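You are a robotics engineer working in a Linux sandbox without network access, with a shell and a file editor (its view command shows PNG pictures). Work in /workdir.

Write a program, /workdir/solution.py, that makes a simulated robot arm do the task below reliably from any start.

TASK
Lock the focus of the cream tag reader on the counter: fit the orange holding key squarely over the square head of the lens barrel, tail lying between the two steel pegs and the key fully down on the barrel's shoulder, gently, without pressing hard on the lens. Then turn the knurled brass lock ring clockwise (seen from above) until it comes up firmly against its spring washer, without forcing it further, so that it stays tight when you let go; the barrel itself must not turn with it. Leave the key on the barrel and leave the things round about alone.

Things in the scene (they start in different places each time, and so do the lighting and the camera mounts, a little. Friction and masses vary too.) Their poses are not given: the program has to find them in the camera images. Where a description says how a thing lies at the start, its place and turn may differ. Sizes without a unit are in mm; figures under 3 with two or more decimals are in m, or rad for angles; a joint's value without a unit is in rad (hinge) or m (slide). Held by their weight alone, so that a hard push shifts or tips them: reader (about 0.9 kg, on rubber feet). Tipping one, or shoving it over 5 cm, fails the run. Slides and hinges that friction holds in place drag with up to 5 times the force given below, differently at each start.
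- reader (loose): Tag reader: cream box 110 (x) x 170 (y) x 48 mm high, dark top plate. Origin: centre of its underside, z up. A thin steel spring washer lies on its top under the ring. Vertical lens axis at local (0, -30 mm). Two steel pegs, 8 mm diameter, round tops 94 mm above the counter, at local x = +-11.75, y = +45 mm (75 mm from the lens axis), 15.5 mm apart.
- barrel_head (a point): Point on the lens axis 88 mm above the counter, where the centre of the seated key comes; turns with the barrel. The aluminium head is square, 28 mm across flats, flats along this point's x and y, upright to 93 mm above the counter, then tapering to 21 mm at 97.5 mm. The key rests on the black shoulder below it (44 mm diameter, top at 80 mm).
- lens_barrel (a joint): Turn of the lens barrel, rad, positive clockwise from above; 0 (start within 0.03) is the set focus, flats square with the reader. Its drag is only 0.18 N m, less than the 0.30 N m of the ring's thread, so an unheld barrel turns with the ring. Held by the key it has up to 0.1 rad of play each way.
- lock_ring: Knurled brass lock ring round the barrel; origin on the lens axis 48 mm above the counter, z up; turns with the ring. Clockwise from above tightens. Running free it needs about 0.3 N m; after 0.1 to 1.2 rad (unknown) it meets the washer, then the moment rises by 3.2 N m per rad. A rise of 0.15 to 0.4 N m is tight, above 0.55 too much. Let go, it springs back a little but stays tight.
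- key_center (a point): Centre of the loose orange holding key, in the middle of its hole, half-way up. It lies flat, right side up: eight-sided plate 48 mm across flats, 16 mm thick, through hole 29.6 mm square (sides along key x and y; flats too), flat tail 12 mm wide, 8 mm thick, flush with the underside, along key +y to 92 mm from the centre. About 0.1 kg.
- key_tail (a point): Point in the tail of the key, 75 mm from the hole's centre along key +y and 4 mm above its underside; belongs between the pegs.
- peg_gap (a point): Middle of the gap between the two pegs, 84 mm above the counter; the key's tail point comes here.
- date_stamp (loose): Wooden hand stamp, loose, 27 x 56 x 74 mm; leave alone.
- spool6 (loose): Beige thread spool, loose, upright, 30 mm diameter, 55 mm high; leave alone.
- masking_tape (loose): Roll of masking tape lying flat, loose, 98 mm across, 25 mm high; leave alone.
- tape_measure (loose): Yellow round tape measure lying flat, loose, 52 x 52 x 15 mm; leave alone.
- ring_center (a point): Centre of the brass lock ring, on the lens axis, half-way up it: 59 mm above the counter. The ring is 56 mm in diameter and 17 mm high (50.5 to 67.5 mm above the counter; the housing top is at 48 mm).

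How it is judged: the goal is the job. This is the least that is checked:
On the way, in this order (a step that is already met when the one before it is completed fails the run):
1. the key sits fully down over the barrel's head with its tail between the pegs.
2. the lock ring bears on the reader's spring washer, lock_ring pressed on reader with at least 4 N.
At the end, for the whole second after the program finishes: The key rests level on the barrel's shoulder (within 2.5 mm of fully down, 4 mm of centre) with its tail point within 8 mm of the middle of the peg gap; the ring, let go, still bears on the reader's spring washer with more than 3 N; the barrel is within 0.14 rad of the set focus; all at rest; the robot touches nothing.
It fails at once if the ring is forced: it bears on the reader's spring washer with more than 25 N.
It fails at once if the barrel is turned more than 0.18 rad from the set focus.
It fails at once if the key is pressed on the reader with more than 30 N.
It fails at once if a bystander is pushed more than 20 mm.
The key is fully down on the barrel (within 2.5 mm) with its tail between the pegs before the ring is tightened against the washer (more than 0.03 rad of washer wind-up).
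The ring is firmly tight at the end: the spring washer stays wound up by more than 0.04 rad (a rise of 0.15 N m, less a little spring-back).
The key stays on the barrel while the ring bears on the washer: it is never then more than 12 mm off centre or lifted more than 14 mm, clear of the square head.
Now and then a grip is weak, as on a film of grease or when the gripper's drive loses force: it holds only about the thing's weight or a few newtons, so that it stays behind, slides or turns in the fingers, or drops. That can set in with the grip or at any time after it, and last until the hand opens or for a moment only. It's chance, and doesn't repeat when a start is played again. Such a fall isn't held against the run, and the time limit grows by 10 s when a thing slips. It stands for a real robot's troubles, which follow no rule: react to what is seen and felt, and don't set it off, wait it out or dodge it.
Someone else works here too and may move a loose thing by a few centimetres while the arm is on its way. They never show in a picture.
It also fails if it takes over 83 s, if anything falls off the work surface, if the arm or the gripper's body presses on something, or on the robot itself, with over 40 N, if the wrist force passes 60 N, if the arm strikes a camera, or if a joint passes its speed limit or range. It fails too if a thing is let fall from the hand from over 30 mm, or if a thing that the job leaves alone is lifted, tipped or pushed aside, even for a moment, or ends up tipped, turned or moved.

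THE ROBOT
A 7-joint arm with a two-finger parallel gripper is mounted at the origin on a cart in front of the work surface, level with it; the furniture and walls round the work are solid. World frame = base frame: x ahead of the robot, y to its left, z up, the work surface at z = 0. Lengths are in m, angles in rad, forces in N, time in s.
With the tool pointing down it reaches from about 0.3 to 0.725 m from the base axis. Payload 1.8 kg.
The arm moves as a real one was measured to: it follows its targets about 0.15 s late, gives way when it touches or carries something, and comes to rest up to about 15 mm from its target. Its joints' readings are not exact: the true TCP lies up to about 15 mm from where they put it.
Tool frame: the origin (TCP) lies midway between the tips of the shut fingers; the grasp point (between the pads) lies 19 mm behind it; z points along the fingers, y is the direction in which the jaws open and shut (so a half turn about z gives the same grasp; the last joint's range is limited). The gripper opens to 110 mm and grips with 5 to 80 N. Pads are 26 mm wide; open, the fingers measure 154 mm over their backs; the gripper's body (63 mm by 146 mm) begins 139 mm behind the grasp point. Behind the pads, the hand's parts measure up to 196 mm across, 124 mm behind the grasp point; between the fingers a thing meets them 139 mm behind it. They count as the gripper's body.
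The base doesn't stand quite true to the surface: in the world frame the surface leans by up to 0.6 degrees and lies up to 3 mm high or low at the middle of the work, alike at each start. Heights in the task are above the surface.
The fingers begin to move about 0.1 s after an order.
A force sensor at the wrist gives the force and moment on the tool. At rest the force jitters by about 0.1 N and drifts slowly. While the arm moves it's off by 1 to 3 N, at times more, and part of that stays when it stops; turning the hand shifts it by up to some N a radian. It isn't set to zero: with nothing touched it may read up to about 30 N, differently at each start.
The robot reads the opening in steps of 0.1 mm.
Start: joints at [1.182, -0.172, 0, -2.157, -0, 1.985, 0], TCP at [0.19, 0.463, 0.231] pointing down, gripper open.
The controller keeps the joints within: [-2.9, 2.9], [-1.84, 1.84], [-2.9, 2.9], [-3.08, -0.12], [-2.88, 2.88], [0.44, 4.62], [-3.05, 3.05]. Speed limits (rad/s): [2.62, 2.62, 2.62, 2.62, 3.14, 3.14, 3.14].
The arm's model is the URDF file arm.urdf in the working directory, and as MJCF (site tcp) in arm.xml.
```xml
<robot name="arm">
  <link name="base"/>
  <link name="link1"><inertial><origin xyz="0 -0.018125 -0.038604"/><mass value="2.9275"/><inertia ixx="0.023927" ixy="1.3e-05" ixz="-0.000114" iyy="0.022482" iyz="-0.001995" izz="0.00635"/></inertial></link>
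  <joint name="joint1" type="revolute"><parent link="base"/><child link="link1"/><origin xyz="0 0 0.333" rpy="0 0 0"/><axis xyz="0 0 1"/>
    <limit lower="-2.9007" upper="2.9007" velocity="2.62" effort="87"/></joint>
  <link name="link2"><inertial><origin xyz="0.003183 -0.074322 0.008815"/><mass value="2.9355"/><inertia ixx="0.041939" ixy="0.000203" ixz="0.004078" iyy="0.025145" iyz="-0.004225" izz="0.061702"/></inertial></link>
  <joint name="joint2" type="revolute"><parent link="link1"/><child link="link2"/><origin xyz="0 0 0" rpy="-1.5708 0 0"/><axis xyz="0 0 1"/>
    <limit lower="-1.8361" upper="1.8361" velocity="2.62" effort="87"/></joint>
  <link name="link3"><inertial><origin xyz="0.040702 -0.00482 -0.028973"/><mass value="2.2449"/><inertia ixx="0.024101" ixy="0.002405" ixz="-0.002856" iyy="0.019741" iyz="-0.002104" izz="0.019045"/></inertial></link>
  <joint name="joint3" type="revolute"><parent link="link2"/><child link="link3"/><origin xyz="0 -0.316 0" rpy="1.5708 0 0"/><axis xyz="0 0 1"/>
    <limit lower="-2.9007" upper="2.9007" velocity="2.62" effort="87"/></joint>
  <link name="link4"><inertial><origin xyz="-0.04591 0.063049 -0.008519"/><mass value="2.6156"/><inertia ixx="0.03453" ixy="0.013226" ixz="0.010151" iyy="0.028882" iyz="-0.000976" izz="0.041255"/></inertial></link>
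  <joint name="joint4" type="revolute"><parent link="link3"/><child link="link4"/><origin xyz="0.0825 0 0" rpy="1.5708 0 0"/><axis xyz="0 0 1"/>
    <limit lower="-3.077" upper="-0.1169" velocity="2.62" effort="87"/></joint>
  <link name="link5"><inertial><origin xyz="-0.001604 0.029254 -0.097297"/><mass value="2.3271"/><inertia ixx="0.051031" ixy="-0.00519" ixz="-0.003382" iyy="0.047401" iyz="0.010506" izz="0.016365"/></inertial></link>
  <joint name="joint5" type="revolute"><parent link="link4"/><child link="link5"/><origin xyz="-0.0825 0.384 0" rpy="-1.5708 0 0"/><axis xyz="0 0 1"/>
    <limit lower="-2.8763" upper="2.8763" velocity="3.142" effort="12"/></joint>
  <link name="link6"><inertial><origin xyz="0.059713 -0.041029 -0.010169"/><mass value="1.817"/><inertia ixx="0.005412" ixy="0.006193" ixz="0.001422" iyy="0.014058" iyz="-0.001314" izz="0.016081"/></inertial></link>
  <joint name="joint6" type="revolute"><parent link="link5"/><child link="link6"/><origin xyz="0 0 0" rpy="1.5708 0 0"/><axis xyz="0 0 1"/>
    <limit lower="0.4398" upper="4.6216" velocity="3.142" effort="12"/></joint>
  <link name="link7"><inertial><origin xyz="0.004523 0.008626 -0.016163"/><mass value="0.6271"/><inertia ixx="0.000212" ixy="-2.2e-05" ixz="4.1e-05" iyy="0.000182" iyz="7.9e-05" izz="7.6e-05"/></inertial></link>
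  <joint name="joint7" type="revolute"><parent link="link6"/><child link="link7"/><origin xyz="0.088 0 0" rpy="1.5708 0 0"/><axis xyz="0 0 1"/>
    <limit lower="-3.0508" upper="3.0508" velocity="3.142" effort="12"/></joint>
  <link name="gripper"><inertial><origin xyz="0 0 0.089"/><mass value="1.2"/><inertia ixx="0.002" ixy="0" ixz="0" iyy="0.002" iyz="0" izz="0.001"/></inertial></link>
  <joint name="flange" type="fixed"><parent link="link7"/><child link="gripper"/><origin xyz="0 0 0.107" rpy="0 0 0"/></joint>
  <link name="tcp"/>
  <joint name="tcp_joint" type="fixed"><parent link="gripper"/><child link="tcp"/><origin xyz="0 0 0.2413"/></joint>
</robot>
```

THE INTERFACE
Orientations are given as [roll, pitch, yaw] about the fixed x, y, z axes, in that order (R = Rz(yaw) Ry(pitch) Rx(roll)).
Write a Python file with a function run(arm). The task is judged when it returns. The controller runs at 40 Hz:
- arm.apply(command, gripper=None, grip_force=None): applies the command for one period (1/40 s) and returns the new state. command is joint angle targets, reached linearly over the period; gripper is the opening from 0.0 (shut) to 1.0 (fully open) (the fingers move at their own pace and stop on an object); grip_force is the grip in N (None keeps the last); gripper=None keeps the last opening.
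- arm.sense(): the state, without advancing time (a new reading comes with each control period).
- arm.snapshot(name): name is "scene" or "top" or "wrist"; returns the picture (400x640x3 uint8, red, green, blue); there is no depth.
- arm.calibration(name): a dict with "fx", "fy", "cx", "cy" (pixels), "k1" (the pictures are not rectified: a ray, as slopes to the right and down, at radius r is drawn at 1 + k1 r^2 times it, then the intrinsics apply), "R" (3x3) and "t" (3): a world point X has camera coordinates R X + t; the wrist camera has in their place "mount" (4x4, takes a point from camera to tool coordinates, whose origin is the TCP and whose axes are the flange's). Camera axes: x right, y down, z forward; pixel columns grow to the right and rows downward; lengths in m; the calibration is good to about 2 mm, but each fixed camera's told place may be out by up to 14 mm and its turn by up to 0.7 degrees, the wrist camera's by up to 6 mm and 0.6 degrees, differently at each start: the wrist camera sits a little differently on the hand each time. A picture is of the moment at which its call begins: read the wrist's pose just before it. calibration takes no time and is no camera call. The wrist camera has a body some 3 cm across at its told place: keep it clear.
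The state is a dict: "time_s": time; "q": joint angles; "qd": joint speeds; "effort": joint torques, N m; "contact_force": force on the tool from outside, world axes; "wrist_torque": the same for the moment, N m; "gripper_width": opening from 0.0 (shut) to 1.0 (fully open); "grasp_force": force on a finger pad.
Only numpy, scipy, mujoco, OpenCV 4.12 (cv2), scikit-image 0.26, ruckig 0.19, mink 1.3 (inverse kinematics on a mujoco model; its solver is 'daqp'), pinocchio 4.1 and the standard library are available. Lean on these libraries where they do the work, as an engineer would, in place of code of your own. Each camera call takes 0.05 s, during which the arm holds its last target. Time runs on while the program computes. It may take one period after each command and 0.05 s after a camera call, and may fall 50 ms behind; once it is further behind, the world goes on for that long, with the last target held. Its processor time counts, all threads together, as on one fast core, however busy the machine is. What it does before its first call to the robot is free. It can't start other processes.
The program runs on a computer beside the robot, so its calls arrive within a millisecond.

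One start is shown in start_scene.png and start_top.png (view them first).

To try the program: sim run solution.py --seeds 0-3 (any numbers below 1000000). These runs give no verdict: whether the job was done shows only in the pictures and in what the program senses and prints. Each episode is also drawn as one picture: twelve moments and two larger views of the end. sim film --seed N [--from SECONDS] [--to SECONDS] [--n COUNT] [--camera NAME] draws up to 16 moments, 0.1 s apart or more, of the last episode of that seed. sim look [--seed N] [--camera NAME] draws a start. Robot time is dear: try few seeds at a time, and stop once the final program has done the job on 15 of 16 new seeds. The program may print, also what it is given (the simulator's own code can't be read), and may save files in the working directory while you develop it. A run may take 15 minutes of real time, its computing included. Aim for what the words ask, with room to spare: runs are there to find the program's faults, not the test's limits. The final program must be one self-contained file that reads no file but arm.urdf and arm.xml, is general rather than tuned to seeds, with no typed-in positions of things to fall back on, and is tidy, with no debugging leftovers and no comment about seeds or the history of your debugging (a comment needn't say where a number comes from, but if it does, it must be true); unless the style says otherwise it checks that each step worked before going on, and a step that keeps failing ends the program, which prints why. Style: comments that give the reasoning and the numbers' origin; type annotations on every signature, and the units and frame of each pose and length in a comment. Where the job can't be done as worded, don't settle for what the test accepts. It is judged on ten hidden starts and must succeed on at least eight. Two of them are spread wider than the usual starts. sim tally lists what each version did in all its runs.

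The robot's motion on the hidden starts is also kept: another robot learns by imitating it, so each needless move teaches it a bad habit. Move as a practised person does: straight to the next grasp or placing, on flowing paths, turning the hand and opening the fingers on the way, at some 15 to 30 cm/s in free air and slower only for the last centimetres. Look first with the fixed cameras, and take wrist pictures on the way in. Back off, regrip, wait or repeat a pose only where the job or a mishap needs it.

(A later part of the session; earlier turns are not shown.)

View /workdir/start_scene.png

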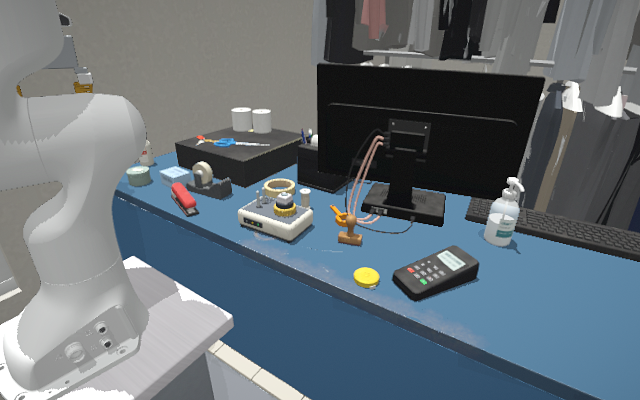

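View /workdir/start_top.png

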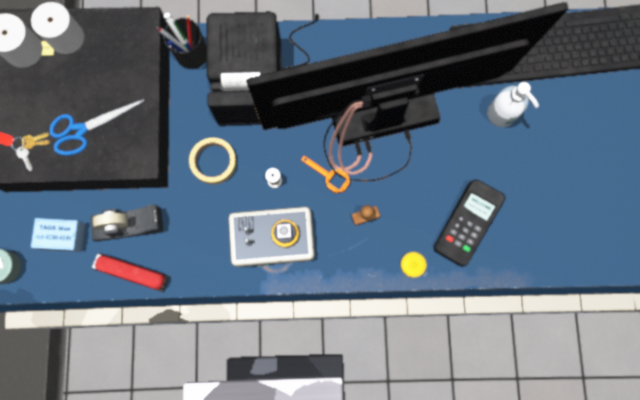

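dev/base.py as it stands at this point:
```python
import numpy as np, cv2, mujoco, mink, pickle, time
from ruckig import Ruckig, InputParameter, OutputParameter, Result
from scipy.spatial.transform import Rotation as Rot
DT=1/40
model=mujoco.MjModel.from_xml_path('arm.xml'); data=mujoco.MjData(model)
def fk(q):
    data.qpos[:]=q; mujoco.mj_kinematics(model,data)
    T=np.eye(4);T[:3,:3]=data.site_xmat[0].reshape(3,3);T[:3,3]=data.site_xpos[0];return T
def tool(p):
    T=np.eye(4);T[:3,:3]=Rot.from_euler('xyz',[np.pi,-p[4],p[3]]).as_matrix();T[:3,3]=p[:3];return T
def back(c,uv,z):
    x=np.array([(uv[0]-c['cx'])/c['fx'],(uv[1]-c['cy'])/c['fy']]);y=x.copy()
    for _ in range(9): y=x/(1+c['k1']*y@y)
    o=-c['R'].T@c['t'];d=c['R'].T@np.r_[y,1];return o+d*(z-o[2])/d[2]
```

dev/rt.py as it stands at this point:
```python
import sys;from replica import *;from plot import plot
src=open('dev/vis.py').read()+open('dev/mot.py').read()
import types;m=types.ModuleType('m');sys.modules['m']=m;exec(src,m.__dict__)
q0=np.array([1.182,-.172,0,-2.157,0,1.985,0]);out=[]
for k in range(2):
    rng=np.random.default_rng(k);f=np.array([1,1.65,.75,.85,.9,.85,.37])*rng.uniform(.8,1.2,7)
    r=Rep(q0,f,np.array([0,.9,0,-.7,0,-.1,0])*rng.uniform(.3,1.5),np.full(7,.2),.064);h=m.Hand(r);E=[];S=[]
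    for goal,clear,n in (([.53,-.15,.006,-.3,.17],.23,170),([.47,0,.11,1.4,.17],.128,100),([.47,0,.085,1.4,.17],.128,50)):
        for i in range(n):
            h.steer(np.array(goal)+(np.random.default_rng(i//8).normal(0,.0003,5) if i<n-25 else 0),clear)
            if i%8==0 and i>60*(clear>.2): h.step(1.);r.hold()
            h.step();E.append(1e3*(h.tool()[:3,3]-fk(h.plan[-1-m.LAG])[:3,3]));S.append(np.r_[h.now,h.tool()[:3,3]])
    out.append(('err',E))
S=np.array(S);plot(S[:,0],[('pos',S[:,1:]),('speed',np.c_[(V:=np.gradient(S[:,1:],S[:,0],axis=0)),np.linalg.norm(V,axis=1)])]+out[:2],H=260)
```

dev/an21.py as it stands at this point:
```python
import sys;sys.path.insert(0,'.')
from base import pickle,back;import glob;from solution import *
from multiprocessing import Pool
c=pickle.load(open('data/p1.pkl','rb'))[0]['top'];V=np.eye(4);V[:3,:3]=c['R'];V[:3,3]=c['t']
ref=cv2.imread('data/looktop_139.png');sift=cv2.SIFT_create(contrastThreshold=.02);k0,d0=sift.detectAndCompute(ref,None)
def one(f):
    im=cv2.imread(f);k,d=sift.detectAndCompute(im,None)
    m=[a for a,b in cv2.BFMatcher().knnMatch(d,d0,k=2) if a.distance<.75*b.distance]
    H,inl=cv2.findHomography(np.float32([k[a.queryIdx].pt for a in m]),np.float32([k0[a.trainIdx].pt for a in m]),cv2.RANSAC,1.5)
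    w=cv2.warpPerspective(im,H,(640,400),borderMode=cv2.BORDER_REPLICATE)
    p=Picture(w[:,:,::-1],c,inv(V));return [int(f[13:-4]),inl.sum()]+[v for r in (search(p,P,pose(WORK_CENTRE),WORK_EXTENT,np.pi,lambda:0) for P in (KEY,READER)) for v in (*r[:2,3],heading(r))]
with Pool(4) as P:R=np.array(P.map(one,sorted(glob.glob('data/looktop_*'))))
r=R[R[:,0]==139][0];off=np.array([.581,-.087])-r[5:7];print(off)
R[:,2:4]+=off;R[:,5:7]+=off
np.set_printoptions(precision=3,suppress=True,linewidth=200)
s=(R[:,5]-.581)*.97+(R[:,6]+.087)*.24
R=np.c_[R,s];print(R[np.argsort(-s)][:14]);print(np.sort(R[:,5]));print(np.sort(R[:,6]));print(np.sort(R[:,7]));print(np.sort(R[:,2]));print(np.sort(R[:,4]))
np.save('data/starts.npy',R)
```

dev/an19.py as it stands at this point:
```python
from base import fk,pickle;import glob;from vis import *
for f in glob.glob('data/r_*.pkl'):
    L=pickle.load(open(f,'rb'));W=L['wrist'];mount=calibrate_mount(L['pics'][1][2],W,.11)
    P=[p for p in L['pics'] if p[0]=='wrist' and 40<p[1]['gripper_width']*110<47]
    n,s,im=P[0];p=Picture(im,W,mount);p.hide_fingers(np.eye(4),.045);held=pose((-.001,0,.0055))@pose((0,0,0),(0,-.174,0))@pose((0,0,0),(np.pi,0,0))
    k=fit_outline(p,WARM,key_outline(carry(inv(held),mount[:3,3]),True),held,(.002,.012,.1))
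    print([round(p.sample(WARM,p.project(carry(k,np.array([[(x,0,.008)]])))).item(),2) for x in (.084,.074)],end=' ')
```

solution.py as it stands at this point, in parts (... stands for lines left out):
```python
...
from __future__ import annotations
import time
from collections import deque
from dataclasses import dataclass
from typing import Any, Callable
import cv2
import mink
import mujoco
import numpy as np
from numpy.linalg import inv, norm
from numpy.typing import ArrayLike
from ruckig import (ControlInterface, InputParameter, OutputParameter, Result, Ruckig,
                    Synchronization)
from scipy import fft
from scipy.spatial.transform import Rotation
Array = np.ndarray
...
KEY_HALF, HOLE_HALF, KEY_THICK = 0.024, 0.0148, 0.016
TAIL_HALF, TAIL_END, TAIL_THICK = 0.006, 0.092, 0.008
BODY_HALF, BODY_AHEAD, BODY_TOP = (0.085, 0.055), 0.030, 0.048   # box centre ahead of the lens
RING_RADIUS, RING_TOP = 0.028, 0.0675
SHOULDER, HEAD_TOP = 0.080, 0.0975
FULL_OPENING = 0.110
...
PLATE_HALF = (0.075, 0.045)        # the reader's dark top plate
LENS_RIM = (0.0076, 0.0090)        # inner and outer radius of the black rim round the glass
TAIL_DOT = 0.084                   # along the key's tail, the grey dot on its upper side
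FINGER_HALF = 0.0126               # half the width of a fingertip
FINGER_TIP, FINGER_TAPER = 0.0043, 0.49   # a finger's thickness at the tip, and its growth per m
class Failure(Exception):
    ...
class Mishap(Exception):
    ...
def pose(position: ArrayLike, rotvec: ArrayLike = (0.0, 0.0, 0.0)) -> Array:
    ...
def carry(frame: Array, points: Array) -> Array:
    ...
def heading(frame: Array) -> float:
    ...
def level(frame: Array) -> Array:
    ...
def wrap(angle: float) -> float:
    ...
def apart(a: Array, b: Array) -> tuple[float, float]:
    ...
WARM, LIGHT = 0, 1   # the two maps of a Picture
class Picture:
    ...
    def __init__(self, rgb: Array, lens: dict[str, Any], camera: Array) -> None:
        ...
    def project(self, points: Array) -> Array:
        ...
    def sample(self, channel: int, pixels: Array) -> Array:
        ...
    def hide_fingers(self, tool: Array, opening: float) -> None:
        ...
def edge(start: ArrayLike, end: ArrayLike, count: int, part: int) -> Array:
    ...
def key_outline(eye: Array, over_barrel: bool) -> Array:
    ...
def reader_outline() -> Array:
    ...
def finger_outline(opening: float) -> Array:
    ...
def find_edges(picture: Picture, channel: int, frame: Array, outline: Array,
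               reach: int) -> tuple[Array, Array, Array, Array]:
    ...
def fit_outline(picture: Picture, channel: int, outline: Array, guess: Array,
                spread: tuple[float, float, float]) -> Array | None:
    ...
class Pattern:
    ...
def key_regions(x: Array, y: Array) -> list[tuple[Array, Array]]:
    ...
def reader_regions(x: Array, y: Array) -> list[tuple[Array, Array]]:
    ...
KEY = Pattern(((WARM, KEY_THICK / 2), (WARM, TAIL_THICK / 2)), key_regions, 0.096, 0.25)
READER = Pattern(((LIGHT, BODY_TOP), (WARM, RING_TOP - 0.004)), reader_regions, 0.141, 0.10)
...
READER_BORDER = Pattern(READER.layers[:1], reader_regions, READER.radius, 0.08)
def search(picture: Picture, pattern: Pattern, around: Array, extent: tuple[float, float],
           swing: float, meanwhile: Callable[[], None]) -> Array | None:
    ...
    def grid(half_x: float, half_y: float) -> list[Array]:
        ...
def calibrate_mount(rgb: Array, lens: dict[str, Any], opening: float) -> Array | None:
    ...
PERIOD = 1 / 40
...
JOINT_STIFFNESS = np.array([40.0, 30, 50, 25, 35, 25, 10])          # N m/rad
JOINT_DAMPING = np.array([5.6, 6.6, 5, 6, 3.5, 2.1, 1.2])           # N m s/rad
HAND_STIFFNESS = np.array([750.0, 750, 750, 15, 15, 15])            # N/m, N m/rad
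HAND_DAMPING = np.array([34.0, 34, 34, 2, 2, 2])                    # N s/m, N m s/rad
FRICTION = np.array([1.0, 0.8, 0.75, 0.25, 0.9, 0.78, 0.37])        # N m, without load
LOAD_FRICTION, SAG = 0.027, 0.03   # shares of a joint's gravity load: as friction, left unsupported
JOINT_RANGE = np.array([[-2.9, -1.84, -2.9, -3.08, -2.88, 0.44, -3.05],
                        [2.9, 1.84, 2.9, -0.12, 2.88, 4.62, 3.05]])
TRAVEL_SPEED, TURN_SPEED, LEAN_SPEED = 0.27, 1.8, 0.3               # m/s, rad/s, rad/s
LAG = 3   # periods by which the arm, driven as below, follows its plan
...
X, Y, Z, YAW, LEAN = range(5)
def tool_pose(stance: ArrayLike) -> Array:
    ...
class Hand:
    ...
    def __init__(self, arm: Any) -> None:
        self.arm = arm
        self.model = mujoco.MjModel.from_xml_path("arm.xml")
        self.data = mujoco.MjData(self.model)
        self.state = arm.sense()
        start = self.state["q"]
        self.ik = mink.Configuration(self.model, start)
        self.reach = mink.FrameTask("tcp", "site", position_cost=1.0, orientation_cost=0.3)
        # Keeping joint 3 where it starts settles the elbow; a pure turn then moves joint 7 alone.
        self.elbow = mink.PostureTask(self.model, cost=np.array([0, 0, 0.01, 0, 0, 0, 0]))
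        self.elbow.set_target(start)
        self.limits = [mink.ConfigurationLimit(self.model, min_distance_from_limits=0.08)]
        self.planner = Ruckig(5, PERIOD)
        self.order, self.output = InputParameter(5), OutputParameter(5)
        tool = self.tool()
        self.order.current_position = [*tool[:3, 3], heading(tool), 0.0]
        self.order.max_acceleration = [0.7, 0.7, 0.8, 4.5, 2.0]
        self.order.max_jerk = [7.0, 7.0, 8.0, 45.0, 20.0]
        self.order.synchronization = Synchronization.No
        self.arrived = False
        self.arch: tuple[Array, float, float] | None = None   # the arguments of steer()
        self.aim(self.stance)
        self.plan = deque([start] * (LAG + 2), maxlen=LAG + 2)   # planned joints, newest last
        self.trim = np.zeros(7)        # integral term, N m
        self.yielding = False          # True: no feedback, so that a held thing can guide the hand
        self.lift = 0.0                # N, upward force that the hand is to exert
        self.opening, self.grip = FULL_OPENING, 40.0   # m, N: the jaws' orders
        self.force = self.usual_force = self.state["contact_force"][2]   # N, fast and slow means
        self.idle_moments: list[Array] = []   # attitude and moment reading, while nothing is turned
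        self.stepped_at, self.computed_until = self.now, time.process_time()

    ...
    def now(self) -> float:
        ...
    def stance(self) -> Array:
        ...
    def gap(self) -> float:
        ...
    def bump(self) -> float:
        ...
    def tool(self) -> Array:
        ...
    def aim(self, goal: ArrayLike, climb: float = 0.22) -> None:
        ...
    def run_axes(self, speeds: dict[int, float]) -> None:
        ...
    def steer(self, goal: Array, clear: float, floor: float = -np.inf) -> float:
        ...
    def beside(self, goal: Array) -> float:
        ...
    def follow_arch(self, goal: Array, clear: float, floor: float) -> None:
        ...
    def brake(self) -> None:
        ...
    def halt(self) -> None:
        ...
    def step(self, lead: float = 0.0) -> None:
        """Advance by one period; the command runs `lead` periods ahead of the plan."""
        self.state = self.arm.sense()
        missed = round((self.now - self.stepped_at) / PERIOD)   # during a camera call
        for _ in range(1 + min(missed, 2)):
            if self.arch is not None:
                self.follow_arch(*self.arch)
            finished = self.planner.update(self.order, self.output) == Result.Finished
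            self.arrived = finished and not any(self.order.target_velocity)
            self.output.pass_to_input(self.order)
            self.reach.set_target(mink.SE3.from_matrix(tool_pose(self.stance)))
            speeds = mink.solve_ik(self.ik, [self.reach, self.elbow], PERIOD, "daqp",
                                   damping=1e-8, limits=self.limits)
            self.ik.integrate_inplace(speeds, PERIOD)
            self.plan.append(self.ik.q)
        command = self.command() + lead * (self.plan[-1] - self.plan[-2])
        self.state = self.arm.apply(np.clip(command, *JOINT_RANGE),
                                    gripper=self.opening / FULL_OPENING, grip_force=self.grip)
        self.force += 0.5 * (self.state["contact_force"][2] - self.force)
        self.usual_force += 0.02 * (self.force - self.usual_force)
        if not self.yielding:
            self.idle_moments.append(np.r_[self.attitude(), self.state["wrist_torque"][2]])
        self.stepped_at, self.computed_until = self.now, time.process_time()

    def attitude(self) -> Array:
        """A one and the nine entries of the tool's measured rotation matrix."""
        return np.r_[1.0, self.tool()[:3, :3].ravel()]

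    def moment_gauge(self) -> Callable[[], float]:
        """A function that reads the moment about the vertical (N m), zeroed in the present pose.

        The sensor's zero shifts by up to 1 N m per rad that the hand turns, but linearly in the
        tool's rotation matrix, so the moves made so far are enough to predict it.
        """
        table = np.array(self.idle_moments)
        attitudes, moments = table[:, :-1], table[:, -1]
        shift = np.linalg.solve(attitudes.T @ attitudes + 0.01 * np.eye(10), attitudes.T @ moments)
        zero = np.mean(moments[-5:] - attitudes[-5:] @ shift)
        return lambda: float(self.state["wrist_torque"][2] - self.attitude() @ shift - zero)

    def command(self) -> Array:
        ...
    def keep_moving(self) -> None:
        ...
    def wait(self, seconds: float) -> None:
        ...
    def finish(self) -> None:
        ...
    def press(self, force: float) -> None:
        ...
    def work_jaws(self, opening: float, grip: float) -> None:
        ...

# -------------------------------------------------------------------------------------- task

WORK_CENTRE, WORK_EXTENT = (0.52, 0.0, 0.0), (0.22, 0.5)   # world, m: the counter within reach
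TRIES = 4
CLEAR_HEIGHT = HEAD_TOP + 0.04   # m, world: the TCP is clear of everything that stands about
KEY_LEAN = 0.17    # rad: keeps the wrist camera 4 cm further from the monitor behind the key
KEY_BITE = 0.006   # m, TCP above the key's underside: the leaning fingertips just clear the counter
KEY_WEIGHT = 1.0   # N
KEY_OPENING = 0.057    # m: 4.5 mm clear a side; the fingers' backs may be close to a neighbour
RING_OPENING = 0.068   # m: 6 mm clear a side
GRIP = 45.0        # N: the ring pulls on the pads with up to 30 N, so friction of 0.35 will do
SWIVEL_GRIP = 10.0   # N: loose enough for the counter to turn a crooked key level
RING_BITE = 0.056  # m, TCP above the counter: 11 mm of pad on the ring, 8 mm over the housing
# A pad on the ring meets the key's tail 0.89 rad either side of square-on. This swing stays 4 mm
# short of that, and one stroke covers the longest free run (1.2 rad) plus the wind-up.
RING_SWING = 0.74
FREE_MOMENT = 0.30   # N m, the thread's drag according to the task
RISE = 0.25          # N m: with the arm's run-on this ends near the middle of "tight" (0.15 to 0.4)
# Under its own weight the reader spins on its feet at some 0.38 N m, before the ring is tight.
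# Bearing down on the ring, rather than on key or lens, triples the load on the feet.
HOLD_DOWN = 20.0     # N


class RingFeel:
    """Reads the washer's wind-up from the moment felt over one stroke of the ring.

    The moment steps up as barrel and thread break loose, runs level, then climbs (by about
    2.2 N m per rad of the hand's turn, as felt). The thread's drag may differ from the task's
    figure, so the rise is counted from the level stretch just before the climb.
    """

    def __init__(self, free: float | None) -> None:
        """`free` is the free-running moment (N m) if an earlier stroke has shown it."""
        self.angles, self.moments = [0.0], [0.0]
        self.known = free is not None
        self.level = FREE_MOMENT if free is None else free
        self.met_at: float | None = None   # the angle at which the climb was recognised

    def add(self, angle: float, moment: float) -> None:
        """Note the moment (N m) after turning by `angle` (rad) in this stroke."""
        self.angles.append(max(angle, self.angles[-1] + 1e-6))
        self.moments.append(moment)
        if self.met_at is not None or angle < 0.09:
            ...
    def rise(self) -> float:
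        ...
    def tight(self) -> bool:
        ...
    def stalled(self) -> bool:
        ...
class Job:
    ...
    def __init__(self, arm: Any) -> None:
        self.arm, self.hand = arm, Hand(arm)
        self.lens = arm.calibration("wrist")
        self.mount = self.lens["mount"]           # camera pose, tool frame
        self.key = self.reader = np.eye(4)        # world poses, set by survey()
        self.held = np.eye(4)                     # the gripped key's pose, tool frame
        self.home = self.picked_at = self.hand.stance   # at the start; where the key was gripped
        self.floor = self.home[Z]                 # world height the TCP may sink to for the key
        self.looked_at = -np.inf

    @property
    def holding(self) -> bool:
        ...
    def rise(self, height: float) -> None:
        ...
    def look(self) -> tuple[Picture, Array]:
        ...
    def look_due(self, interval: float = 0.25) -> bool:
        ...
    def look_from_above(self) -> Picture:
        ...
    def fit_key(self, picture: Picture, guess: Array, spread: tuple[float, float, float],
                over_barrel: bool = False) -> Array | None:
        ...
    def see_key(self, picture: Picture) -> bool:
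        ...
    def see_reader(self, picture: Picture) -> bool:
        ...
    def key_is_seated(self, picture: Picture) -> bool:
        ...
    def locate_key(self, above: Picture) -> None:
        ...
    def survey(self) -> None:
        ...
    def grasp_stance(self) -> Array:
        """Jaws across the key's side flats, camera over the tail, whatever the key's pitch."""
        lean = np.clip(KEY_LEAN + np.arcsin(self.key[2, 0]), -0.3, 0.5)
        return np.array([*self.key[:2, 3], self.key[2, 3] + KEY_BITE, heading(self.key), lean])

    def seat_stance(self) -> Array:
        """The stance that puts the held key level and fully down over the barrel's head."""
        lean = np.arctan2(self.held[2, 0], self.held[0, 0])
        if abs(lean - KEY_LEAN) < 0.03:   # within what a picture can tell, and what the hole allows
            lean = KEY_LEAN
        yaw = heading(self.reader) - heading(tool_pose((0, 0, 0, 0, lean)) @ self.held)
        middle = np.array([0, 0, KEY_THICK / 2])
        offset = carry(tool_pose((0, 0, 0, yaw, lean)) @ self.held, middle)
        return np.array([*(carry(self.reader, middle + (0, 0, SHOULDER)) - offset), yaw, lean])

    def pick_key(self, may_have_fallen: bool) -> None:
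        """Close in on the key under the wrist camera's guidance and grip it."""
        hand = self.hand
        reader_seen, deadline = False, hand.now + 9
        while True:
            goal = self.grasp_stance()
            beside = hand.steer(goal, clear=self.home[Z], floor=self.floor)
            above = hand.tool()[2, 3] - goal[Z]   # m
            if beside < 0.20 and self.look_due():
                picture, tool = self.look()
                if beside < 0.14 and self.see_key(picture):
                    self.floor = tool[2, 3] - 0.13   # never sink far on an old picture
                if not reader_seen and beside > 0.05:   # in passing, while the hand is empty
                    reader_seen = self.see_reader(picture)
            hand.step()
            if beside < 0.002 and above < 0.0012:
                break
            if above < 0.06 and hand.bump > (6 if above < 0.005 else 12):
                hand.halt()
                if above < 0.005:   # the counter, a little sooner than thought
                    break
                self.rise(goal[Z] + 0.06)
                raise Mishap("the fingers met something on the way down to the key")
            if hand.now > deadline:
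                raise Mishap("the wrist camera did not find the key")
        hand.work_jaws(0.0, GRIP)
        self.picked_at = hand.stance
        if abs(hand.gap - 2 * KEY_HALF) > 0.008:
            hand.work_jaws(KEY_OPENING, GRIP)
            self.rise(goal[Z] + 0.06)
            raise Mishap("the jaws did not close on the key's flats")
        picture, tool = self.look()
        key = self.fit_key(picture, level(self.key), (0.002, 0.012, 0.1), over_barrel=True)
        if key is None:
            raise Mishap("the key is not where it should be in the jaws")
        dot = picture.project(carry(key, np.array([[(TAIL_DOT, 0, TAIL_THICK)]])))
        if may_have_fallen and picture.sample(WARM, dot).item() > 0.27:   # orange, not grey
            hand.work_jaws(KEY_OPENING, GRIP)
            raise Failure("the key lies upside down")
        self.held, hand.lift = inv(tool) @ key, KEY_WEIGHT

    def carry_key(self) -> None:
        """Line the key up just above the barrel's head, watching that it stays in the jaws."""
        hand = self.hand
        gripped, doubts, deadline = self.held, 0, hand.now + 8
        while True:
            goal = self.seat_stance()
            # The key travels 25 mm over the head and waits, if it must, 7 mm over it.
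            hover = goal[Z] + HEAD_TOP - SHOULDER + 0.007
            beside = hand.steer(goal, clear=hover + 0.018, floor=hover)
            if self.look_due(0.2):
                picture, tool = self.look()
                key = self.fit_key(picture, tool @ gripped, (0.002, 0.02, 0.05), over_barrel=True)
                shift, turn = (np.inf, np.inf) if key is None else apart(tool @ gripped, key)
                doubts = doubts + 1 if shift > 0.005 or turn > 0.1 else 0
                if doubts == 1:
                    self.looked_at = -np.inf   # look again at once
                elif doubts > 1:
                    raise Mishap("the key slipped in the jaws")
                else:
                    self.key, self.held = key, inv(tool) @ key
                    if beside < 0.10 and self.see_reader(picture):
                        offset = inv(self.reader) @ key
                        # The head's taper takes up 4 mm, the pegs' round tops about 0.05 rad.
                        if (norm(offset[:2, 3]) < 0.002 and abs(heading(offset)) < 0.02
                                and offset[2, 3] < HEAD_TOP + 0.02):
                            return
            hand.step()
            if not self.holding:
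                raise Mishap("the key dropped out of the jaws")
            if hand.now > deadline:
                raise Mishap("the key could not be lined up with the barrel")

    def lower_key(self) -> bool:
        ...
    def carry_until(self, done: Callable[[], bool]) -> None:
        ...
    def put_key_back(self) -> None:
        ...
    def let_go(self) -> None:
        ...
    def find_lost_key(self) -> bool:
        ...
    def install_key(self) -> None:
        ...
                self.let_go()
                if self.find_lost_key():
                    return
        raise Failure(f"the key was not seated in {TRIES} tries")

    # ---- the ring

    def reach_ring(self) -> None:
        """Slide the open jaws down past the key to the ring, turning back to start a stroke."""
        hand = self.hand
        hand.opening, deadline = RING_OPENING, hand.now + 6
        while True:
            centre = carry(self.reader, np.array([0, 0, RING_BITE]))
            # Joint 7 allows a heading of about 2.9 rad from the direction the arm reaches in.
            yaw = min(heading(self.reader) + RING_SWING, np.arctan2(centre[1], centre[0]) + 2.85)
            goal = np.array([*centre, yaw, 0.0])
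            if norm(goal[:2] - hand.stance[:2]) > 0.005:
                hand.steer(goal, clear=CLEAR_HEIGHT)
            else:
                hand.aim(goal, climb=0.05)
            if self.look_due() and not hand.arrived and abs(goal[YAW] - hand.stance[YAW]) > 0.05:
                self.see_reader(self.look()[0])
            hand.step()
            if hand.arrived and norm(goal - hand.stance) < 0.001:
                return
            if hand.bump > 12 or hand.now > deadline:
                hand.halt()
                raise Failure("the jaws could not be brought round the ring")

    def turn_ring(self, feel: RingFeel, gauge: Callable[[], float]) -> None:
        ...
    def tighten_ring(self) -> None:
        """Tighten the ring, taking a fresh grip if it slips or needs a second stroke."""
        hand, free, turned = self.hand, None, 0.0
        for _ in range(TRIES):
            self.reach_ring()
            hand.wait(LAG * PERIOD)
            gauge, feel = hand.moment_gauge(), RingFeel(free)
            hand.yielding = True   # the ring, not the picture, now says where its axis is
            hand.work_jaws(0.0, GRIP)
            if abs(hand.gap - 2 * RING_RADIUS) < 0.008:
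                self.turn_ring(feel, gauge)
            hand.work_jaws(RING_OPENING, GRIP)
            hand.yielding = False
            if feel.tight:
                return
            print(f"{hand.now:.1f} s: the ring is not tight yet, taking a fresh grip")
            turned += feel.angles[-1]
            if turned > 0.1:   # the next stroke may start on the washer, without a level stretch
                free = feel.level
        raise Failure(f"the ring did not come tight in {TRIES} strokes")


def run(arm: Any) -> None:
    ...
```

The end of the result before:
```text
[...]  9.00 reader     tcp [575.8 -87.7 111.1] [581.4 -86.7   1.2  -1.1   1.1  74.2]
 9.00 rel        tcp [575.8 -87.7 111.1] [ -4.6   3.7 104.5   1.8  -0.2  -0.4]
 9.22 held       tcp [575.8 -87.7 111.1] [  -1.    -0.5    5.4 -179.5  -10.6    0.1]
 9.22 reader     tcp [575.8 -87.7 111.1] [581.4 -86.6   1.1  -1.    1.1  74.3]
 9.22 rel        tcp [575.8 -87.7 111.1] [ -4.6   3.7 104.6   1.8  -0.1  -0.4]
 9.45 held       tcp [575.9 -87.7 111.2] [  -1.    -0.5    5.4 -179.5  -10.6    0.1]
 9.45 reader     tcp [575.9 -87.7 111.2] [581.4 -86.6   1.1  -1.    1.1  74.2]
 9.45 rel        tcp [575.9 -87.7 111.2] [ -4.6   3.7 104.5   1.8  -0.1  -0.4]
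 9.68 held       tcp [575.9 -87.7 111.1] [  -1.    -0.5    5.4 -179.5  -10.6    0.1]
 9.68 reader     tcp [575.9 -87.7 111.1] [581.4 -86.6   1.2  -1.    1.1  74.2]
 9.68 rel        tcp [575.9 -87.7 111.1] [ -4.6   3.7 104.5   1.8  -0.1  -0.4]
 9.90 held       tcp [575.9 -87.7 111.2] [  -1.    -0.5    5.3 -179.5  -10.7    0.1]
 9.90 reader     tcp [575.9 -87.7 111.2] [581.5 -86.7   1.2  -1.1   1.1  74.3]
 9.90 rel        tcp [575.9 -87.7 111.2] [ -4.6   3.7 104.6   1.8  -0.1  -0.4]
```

```bash
cd /workdir && cat > dev/an23.py <<'E'
import sys;sys.path.insert(0,'.')
from base import *
np.set_printoptions(precision=2,suppress=True,linewidth=200)
def show(f,t0,t1,k):
    L=pickle.load(open(f,'rb'))['log'];S=[l[0] for l in L if t0<l[0]['time_s']<t1];F0=S[0]['contact_force'];M0=S[0]['wrist_torque']
    for s in S[::k]:
        T=fk(s['q']);print('%.2f'%s['time_s'],T[:3,3]*1e3,'%.2f'%np.arctan2(T[1,0],T[0,0]),s['contact_force']-F0,s['wrist_torque']-M0,s['effort'][6].round(2))
show('data/r_14133278.pkl',7.0,8.3,2);print()
show('data/r_15395512.pkl',12.6,15.6,3)
E
python dev/an23.py; cat dev/ring.py
```

```text
7.03 [ 575.61 -133.58  128.41] 1.01 [0. 0. 0.] [0. 0. 0.] -0.32
7.12 [ 578.13 -116.61  128.24] 1.12 [-0.21 -1.63  0.29] [ 0.05 -0.    0.02] -0.13
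7.17 [ 579.27 -109.24  128.19] 1.17 [-1.04 -2.48  0.64] [-0.09  0.04  0.01] -0.46
7.22 [ 580.84 -102.52  128.03] 1.21 [-0.45 -1.11 -0.36] [-0.01 -0.04 -0.  ] -0.36
7.28 [579.27 -98.72 126.66] 1.24 [-10.28  -3.78  -0.18] [ 0.03  0.73 -0.13] -0.64
7.38 [576.18 -94.55 123.06] 1.28 [-2.76 -4.61  1.41] [-0.27  0.22 -0.05] -0.37
7.42 [575.38 -91.96 121.03] 1.29 [-6.8  -3.67  1.82] [-0.15  0.49  0.02] -0.23
7.47 [575.8  -90.14 119.14] 1.30 [-9.35 -4.58  3.32] [-0.16  0.52  0.08] 0.41
7.53 [576.43 -89.25 117.28] 1.29 [-8.44 -4.83  1.92] [-0.23  0.4   0.02] 0.27
7.62 [577.07 -88.45 113.56] 1.29 [-9.79 -4.41  2.82] [-0.14  0.46  0.09] 0.2
7.67 [577.04 -88.24 111.99] 1.29 [-12.5   -3.73   1.83] [-0.16  0.66  0.22] -0.32
7.72 [576.8  -88.18 111.33] 1.29 [-11.4  -4.4   1.1] [-0.18  0.76  0.22] 0.29
7.78 [576.37 -87.96 111.18] 1.29 [-10.04  -5.05   1.58] [-0.25  0.66  0.1 ] 0.32
7.88 [576.01 -87.73 111.15] 1.29 [-13.14  -5.24   3.12] [-0.24  0.75  0.15] -0.07
7.92 [575.96 -87.71 111.1 ] 1.29 [-13.05  -5.11   2.86] [-0.24  0.77  0.15] -0.04
7.97 [575.96 -87.71 111.08] 1.29 [-13.14  -5.1    2.61] [-0.26  0.77  0.16] -0.27
8.03 [575.87 -87.62 111.17] 1.29 [-12.49  -6.08   1.65] [-0.37  0.83  0.07] -0.48
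8.12 [575.81 -87.63 111.14] 1.29 [-13.35  -5.52   2.79] [-0.27  0.78  0.13] -0.19
8.18 [575.83 -87.64 111.15] 1.29 [-13.4   -5.6    2.62] [-0.28  0.82  0.15] -0.3
8.22 [575.8  -87.61 111.11] 1.29 [-13.39  -5.45   2.61] [-0.27  0.8   0.13] 0.12

12.62 [ 507.13 -146.96   57.33] 2.17 [0. 0. 0.] [0. 0. 0.] -0.25
12.70 [ 507.15 -147.03   57.89] 2.19 [ 0.19 -0.33  1.1 ] [-0.07 -0.08 -0.  ] -0.18
12.78 [ 507.08 -146.46   58.56] 2.19 [-0.2  -0.68  1.04] [-0.1   0.02 -0.01] 0.47
12.85 [ 507.54 -145.48   59.06] 2.19 [0.71 0.15 1.7 ] [ 0.04 -0.1  -0.02] 0.23
12.93 [ 507.68 -145.33   59.15] 2.19 [ 0.14 -0.57  1.56] [-0.08 -0.06 -0.01] 0.4
13.00 [ 507.63 -145.34   59.11] 2.19 [ 0.07 -0.6   1.4 ] [-0.09 -0.06 -0.01] 0.04
13.07 [ 507.76 -145.17   59.17] 2.19 [1.43 0.04 0.09] [-0.06 -0.53 -0.06] 0.07
13.15 [ 507.78 -145.23   59.19] 2.19 [ 1.82 -0.05 -0.31] [ 0.01 -0.57 -0.05] 0.06
13.22 [ 507.81 -145.23   59.2 ] 2.19 [ 1.81  0.03 -0.25] [ 0.09 -0.58 -0.02] 0.05
13.30 [ 507.54 -145.12   58.85] 2.19 [ 2.42 -0.02  5.47] [ 0.03 -0.74 -0.03] 0.1
13.38 [ 507.3  -145.07   58.38] 2.19 [ 2.15 -0.19 12.49] [ 0.06 -0.7  -0.03] 0.08
13.45 [ 507.12 -145.03   58.04] 2.19 [ 2.31 -0.27 18.28] [ 0.08 -0.76 -0.02] 0.43
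13.53 [ 507.12 -145.     58.05] 2.18 [ 2.55 -0.39 17.94] [ 0.08 -0.74  0.23] 0.76
13.60 [ 507.16 -145.03   58.06] 2.16 [ 2.61 -0.92 17.61] [ 0.1  -0.78  0.29] 0.83
13.68 [ 507.12 -145.03   58.06] 2.13 [ 3.43  0.58 18.1 ] [ 0.15 -0.83  0.29] 0.72
13.75 [ 507.18 -145.01   58.08] 2.10 [ 2.66  0.55 17.83] [ 0.2  -0.88  0.3 ] 0.64
13.82 [ 507.13 -145.     58.04] 2.07 [ 3.61 -0.19 16.92] [ 0.19 -0.93  0.3 ] 0.69
13.90 [ 507.19 -144.99   58.07] 2.03 [ 2.87 -0.59 16.75] [ 0.2  -0.98  0.32] 0.73
13.97 [ 507.16 -145.03   58.09] 2.00 [ 3.36 -0.63 17.84] [ 0.22 -1.04  0.32] 0.79
14.05 [ 507.15 -145.02   58.07] 1.97 [ 3.74 -1.2  17.32] [ 0.23 -1.08  0.33] 0.75
14.12 [ 507.14 -145.01   58.06] 1.93 [ 3.62 -0.2  17.14] [ 0.24 -1.13  0.33] 0.79
14.20 [ 507.15 -145.01   58.07] 1.90 [ 3.99 -0.3  16.99] [ 0.24 -1.18  0.35] 0.79
14.28 [ 507.17 -145.04   58.08] 1.87 [ 3.58 -0.44 16.37] [ 0.24 -1.23  0.34] 0.73
14.35 [ 507.15 -145.     58.03] 1.83 [ 4.14 -0.64 18.02] [ 0.25 -1.29  0.34] 0.77
14.43 [ 507.15 -145.01   58.06] 1.80 [ 3.44 -0.8  17.24] [ 0.24 -1.29  0.32] 0.78
14.50 [ 507.23 -145.     58.11] 1.76 [ 3.3  -0.73 16.57] [ 0.25 -1.27  0.33] 0.74
14.57 [ 507.17 -145.05   58.06] 1.73 [ 3.8  -0.29 16.41] [ 0.26 -1.28  0.33] 0.74
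14.65 [ 507.17 -144.99   58.03] 1.70 [ 3.9  -0.82 17.  ] [ 0.29 -1.26  0.34] 0.79
14.72 [ 507.21 -145.     58.06] 1.66 [ 3.78 -0.38 17.84] [ 0.29 -1.2   0.39] 0.84
14.80 [ 507.24 -144.93   58.09] 1.63 [ 2.88 -0.06 18.37] [ 0.29 -1.14  0.45] 0.93
14.88 [ 507.25 -144.91   58.08] 1.60 [ 2.24 -0.26 17.15] [ 0.27 -1.07  0.5 ] 0.83
14.95 [ 507.24 -144.88   58.08] 1.58 [ 2.37 -0.62 16.79] [ 0.27 -1.05  0.53] 0.86
15.03 [ 507.25 -144.9    58.09] 1.57 [ 2.77 -1.08 17.29] [ 0.28 -1.04  0.56] 0.97
15.10 [ 507.23 -144.92   58.09] 1.56 [ 2.09 -0.72 17.28] [ 0.27 -1.02  0.59] 1.03
15.18 [ 507.46 -144.73   58.09] 1.56 [-1.52 -1.62 16.98] [-0.25 -0.4   0.4 ] 0.1
15.25 [ 507.8  -144.87   58.42] 1.56 [-1.52 -1.24 13.2 ] [-0.03  0.41  0.36] 0.02
15.32 [ 508.05 -144.91   58.87] 1.56 [-1.52 -1.24  5.33] [0.06 0.36 0.34] -0.05
15.40 [ 508.08 -144.92   58.92] 1.56 [ 0.61 -1.72  0.58] [ 0.01 -0.05 -0.02] -0.05
15.47 [ 508.   -144.91   58.88] 1.56 [ 0.06 -1.54  0.67] [-0.07  0.01 -0.01] -0.04
15.55 [ 507.98 -144.89   58.83] 1.56 [-0.14 -1.43  0.76] [-0.05 -0.01 -0.01] -0.07
from base import *;from plot import plot;import sys
out=[]
for f in sys.argv[1:]:
    L=pickle.load(open(f,'rb'));log=L['log'];g=lambda k:np.array([l[0][k] for l in log])
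    gap=g('gripper_width')*110;k=np.where((gap>50)&(gap<58)&(g('grasp_force')>1))[0]
    if len(k)<10: print(f,'no ring');continue
    k=k[k>k[-1]-600];a=k[np.r_[0,np.where(np.diff(k)>1)[0]+1]];a=[x for x in a if x+8 in k][0]-8;b=k[-1]+8
    t=g('time_s')[a:b];z=np.array([fk(x)[2,3] for x in g('q')[a:b]]);M=g('wrist_torque')[a:b,2];F=g('contact_force')[a:b]
    plot(t,[(f+' Mz(r) dq7/2(g) Fz/50(b) dz/10mm(y) grip/100(m)',np.c_[M-M[:4].mean(),(g('q')[a:b,6]-g('q')[a,6])/2,(F[:,2]-F[0,2])/50,(z-z[0])*100,g('grasp_force')[a:b]/100])],W=900,H=330);out.append(cv2.imread('pics/p.png'))
out+=[out[0]*0]*(len(out)%2);cv2.imwrite('pics/p.png',np.vstack([np.hstack(out[i:i+2]) for i in range(0,len(out),2)]))
```

```bash
cd /workdir && cp solution.py dev/solution_v13.py && python - <<'E'
import re
def sub(f,pairs):
    s=open(f).read()
    for a,b in pairs:
        assert s.count(a)==1,a
        s=s.replace(a,b)
    open(f,'w').write(s)
sub('dev/mot.py',[
('''            self.idle_moments.append(np.r_[self.attitude(), self.state["wrist_torque"][2]])''',
 '''            self.idle_moments.append(self.twist())'''),
('''    def attitude(self) -> Array:
        """A one and the nine entries of the tool's measured rotation matrix."""
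        return np.r_[1.0, self.tool()[:3, :3].ravel()]
''','''    def twist(self) -> Array:
        """A one, the nine entries of the tool's world rotation, and the moment felt (N m).

        The moment is about the vertical, but read along the tool's axis: side forces at the
        fingers have no lever on that axis, even when the hand leans.
        """
        turn = self.tool()[:3, :3]
        return np.r_[1.0, turn.ravel(), self.state["wrist_torque"] @ turn[:, 2] / turn[2, 2]]
'''),
('''        return lambda: float(self.state["wrist_torque"][2] - self.attitude() @ shift - zero)''',
 '''        return lambda: float(self.twist() @ np.r_[-shift, 1.0] - zero)'''),
('''# attitude and moment reading, while nothing is turned''','''# twist() at each step while nothing is turned'''),
])
sub('dev/task.py',[
('''KEY_BITE = 0.006   # m, TCP above the key's underside: the leaning fingertips just clear the counter
''','''FULL_LEAN = 0.35   # rad: for a reader that stands close to the monitor
KEY_BITE = 0.004   # m, lowest corner of the leaning fingertips above the key's underside
'''),
('''RING_SWING = 0.74
''','''RING_SWING = 0.74
SHORT_STROKE, STROKES = 0.4, 7   # rad: four of these will do, which leaves three for slips
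'''),
('''HOLD_DOWN = 20.0     # N

''','''HOLD_DOWN = 20.0     # N
# The monitor is fixed furniture. The hand keeps out of the space beyond this upright plane, whose
# direction was triangulated with the fixed cameras and whose distance was found by touch, less
# 5 mm. World frame: unit normal in x, y, and distance from the base axis (m).
KEEP_OUT_NORMAL, KEEP_OUT_DISTANCE = (0.98, 0.2), 0.609
# Tool frame, m: lower corners of the gripper's body (as wide as its parts are with the jaws at
# RING_OPENING), and the wrist camera's outer corners.
HAND_CORNERS = np.array([(x, y, -0.158) for x in (-0.0315, 0.0315) for y in (-0.077, 0.077)]
                        + [(0.099, y, -0.222) for y in (0.004, 0.034)])


def has_room(stance: ArrayLike) -> bool:
    """Whether the gripper's body and the camera stay clear of the monitor in a stance."""
    corners = carry(tool_pose(stance), HAND_CORNERS)
    return bool(np.all(corners[:, :2] @ KEEP_OUT_NORMAL < KEEP_OUT_DISTANCE))

'''),
('''        self.looked_at = -np.inf

    @property
    def holding''','''        self.key_lean = KEY_LEAN                  # rad, the hand's lean on a level key
        self.looked_at = -np.inf

    @property
    def holding'''),
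('''        lean = np.clip(KEY_LEAN + np.arcsin(self.key[2, 0]), -0.3, 0.5)
        return np.array([*self.key[:2, 3], self.key[2, 3] + KEY_BITE, heading(self.key), lean])
''','''        lean = np.clip(self.key_lean + np.arcsin(self.key[2, 0]), -0.3, 0.5)
        height = self.key[2, 3] + KEY_BITE + FINGER_HALF * np.sin(self.key_lean)
        return np.array([*self.key[:2, 3], height, heading(self.key), lean])
'''),
('''        if abs(lean - KEY_LEAN) < 0.03:   # within what a picture can tell, and what the hole allows
            lean = KEY_LEAN
''','''        if abs(lean - self.key_lean) < 0.03:   # within what a picture tells and the hole allows
            lean = self.key_lean
'''),
('''                    reader_seen = self.see_reader(picture)
''','''                    reader_seen = self.see_reader(picture)
                    roomy = has_room((*self.reader[:3, 3], heading(self.reader), KEY_LEAN))
                    self.key_lean = KEY_LEAN if roomy else FULL_LEAN
'''),
('''    def reach_ring(self) -> None:
        """Slide the open jaws down past the key to the ring, turning back to start a stroke."""
        hand = self.hand
        hand.opening, deadline = RING_OPENING, hand.now + 6
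        while True:
            centre = carry(self.reader, np.array([0, 0, RING_BITE]))
            # Joint 7 allows a heading of about 2.9 rad from the direction the arm reaches in.
            yaw = min(heading(self.reader) + RING_SWING, np.arctan2(centre[1], centre[0]) + 2.85)
            goal = np.array([*centre, yaw, 0.0])
''','''    def plan_stroke(self) -> tuple[float, float]:
        """The hand's heading from square-on at the start of a stroke, and its lean (rad).

        Upright is best, for then joint 7 turns alone. Near the monitor the hand leans away from
        it, and if that is not enough it does not turn back as far.
        """
        swings = np.linspace(-RING_SWING, RING_SWING, 38)
        for lean in (0.0, KEY_LEAN, FULL_LEAN):
            cramped = [swing for swing in swings
                       if not has_room((*self.reader[:3, 3], heading(self.reader) + swing, lean))]
            if not cramped:
                return RING_SWING, lean
        return max(cramped[0], SHORT_STROKE - RING_SWING), FULL_LEAN

    def reach_ring(self) -> None:
        """Slide the open jaws down past the key to the ring, turning back to start a stroke."""
        hand, (swing, lean) = self.hand, self.plan_stroke()
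        hand.opening, deadline = RING_OPENING, hand.now + 6
        DBG('stop plan %.2f %.2f' % (swing, lean), hand, self.reader)
        while True:
            centre = carry(self.reader, np.array([0, 0, RING_BITE]))
            # Joint 7 allows a heading of about 2.9 rad from the direction the arm reaches in.
            yaw = min(heading(self.reader) + swing, np.arctan2(centre[1], centre[0]) + 2.85)
            goal = np.array([*centre, yaw, lean])
'''),
('''        hand, free, turned = self.hand, None, 0.0
        for _ in range(TRIES):''','''        hand, free, turned = self.hand, None, 0.0
        for _ in range(STROKES):'''),
('''in {TRIES} strokes''','''in {STROKES} strokes'''),
])
E
cat dev/vis.py dev/mot.py dev/task.py | grep -v 'DBG(' > solution.py
cat > dev/an24.py <<'E'
import sys;sys.path.insert(0,'.')
from solution import *
R=np.load('data/starts.npy')
for r in R[np.argsort(-R[:,-1])][:14]:
    j=Job.__new__(Job);j.reader=pose((r[5],r[6],0),(0,0,r[7]))
    print(int(r[0]),r[5:8].round(3),[has_room((r[5],r[6],0,r[7],l)) for l in (.17,.35)],j.plan_stroke())
print(np.array([.644,-.087])@KEEP_OUT_NORMAL, (carry(tool_pose((.5758,-.0877,0,1.295,.17)),HAND_CORNERS*(1,73/77,1))[:,:2]@KEEP_OUT_NORMAL).max())
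# old against new gauge on logged runs
import glob,pickle,os
from base import fk
for f in sorted(glob.glob('data/r_*.pkl'),key=os.path.getmtime)[-12:]:
    L=[l[0] for l in pickle.load(open(f,'rb'))['log']];gap=np.array([l['gripper_width']*110 for l in L]);gf=np.array([l['grasp_force'] for l in L])
    k=np.where((gap>50.5)&(gap<58)&(gf>20))[0]
    if len(k)<30:continue
    k=k[k>k[-1]-200];k=k[np.r_[0,np.where(np.diff(k)>1)[0]+1][-1]:];a=k[0]-8
    T=np.array([fk(l['q'])[:3,:3] for l in L]);M=np.array([l['wrist_torque'] for l in L]);A=np.c_[np.ones(len(L)),T.reshape(-1,9)];o=[]
    for m in (M[:,2],(M*T[:,:,2]).sum(1)/T[:,2,2]):
        s=np.linalg.solve(A[:a].T@A[:a]+.01*np.eye(10),A[:a].T@m[:a]);g=m-A@s;g-=g[a-5:a].mean();o.append(g)
    print(f,[ (round(g[k[len(k)//2]],3),round(g[k].max(),3),round(g[k[-1]+8:k[-1]+12].mean(),3)) for g in np.array(o).tolist() for g in [np.array(g)]])
E
python dev/an24.py | sed 's/np.float64//g'
```

```text
139 [ 0.581 -0.087  1.258] [False, True] ((0.06000000000000005), 0.35)
118 [ 0.561 -0.075  1.358] [True, True] ((0.3400000000000001), 0.35)
163 [ 0.525 -0.023  1.758] [True, True] (0.74, 0.0)
168 [ 0.541 -0.095  1.758] [True, True] (0.74, 0.0)
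170 [0.513 0.017 1.858] [True, True] (0.74, 0.0)
117 [ 0.541 -0.103  1.458] [True, True] (0.74, 0.17)
165 [ 0.537 -0.095  1.858] [True, True] (0.74, 0.0)
143 [0.509 0.005 1.658] [True, True] (0.74, 0.0)
135 [ 0.513 -0.015  1.858] [True, True] (0.74, 0.0)
102 [0.501 0.033 1.458] [True, True] (0.74, 0.0)
3 [0.505 0.013 1.558] [True, True] (0.74, 0.0)
108 [ 0.525 -0.087  1.458] [True, True] (0.74, 0.0)
8 [ 0.509 -0.027  1.758] [True, True] (0.74, 0.0)
127 [ 0.513 -0.047  1.758] [True, True] (0.74, 0.0)
0.61372 0.6135866006569615
data/r_09318914.pkl [((0.312), (0.587), (-0.001)), ((0.313), (0.592), (0.002))]
data/r_14843826.pkl [((0.331), (0.604), (-0.003)), ((0.332), (0.609), (-0.001))]
data/r_13734089.pkl [((0.43), (0.574), (-0.001)), ((0.431), (0.574), (-0.002))]
data/r_14425259.pkl [((0.339), (0.6), (-0.002)), ((0.336), (0.601), (-0.001))]
data/r_15745733.pkl [((0.294), (0.578), (0.004)), ((0.303), (0.59), (0.015))]
data/r_10927580.pkl [((0.304), (0.583), (0.003)), ((0.303), (0.582), (-0.001))]
data/r_12127924.pkl [((0.324), (0.596), (-0.01)), ((0.324), (0.595), (-0.011))]
data/r_13215843.pkl [((0.553), (0.618), (0.008)), ((0.553), (0.618), (0.008))]
data/r_11641342.pkl [((0.427), (0.638), (0.029)), ((0.426), (0.638), (0.029))]
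```

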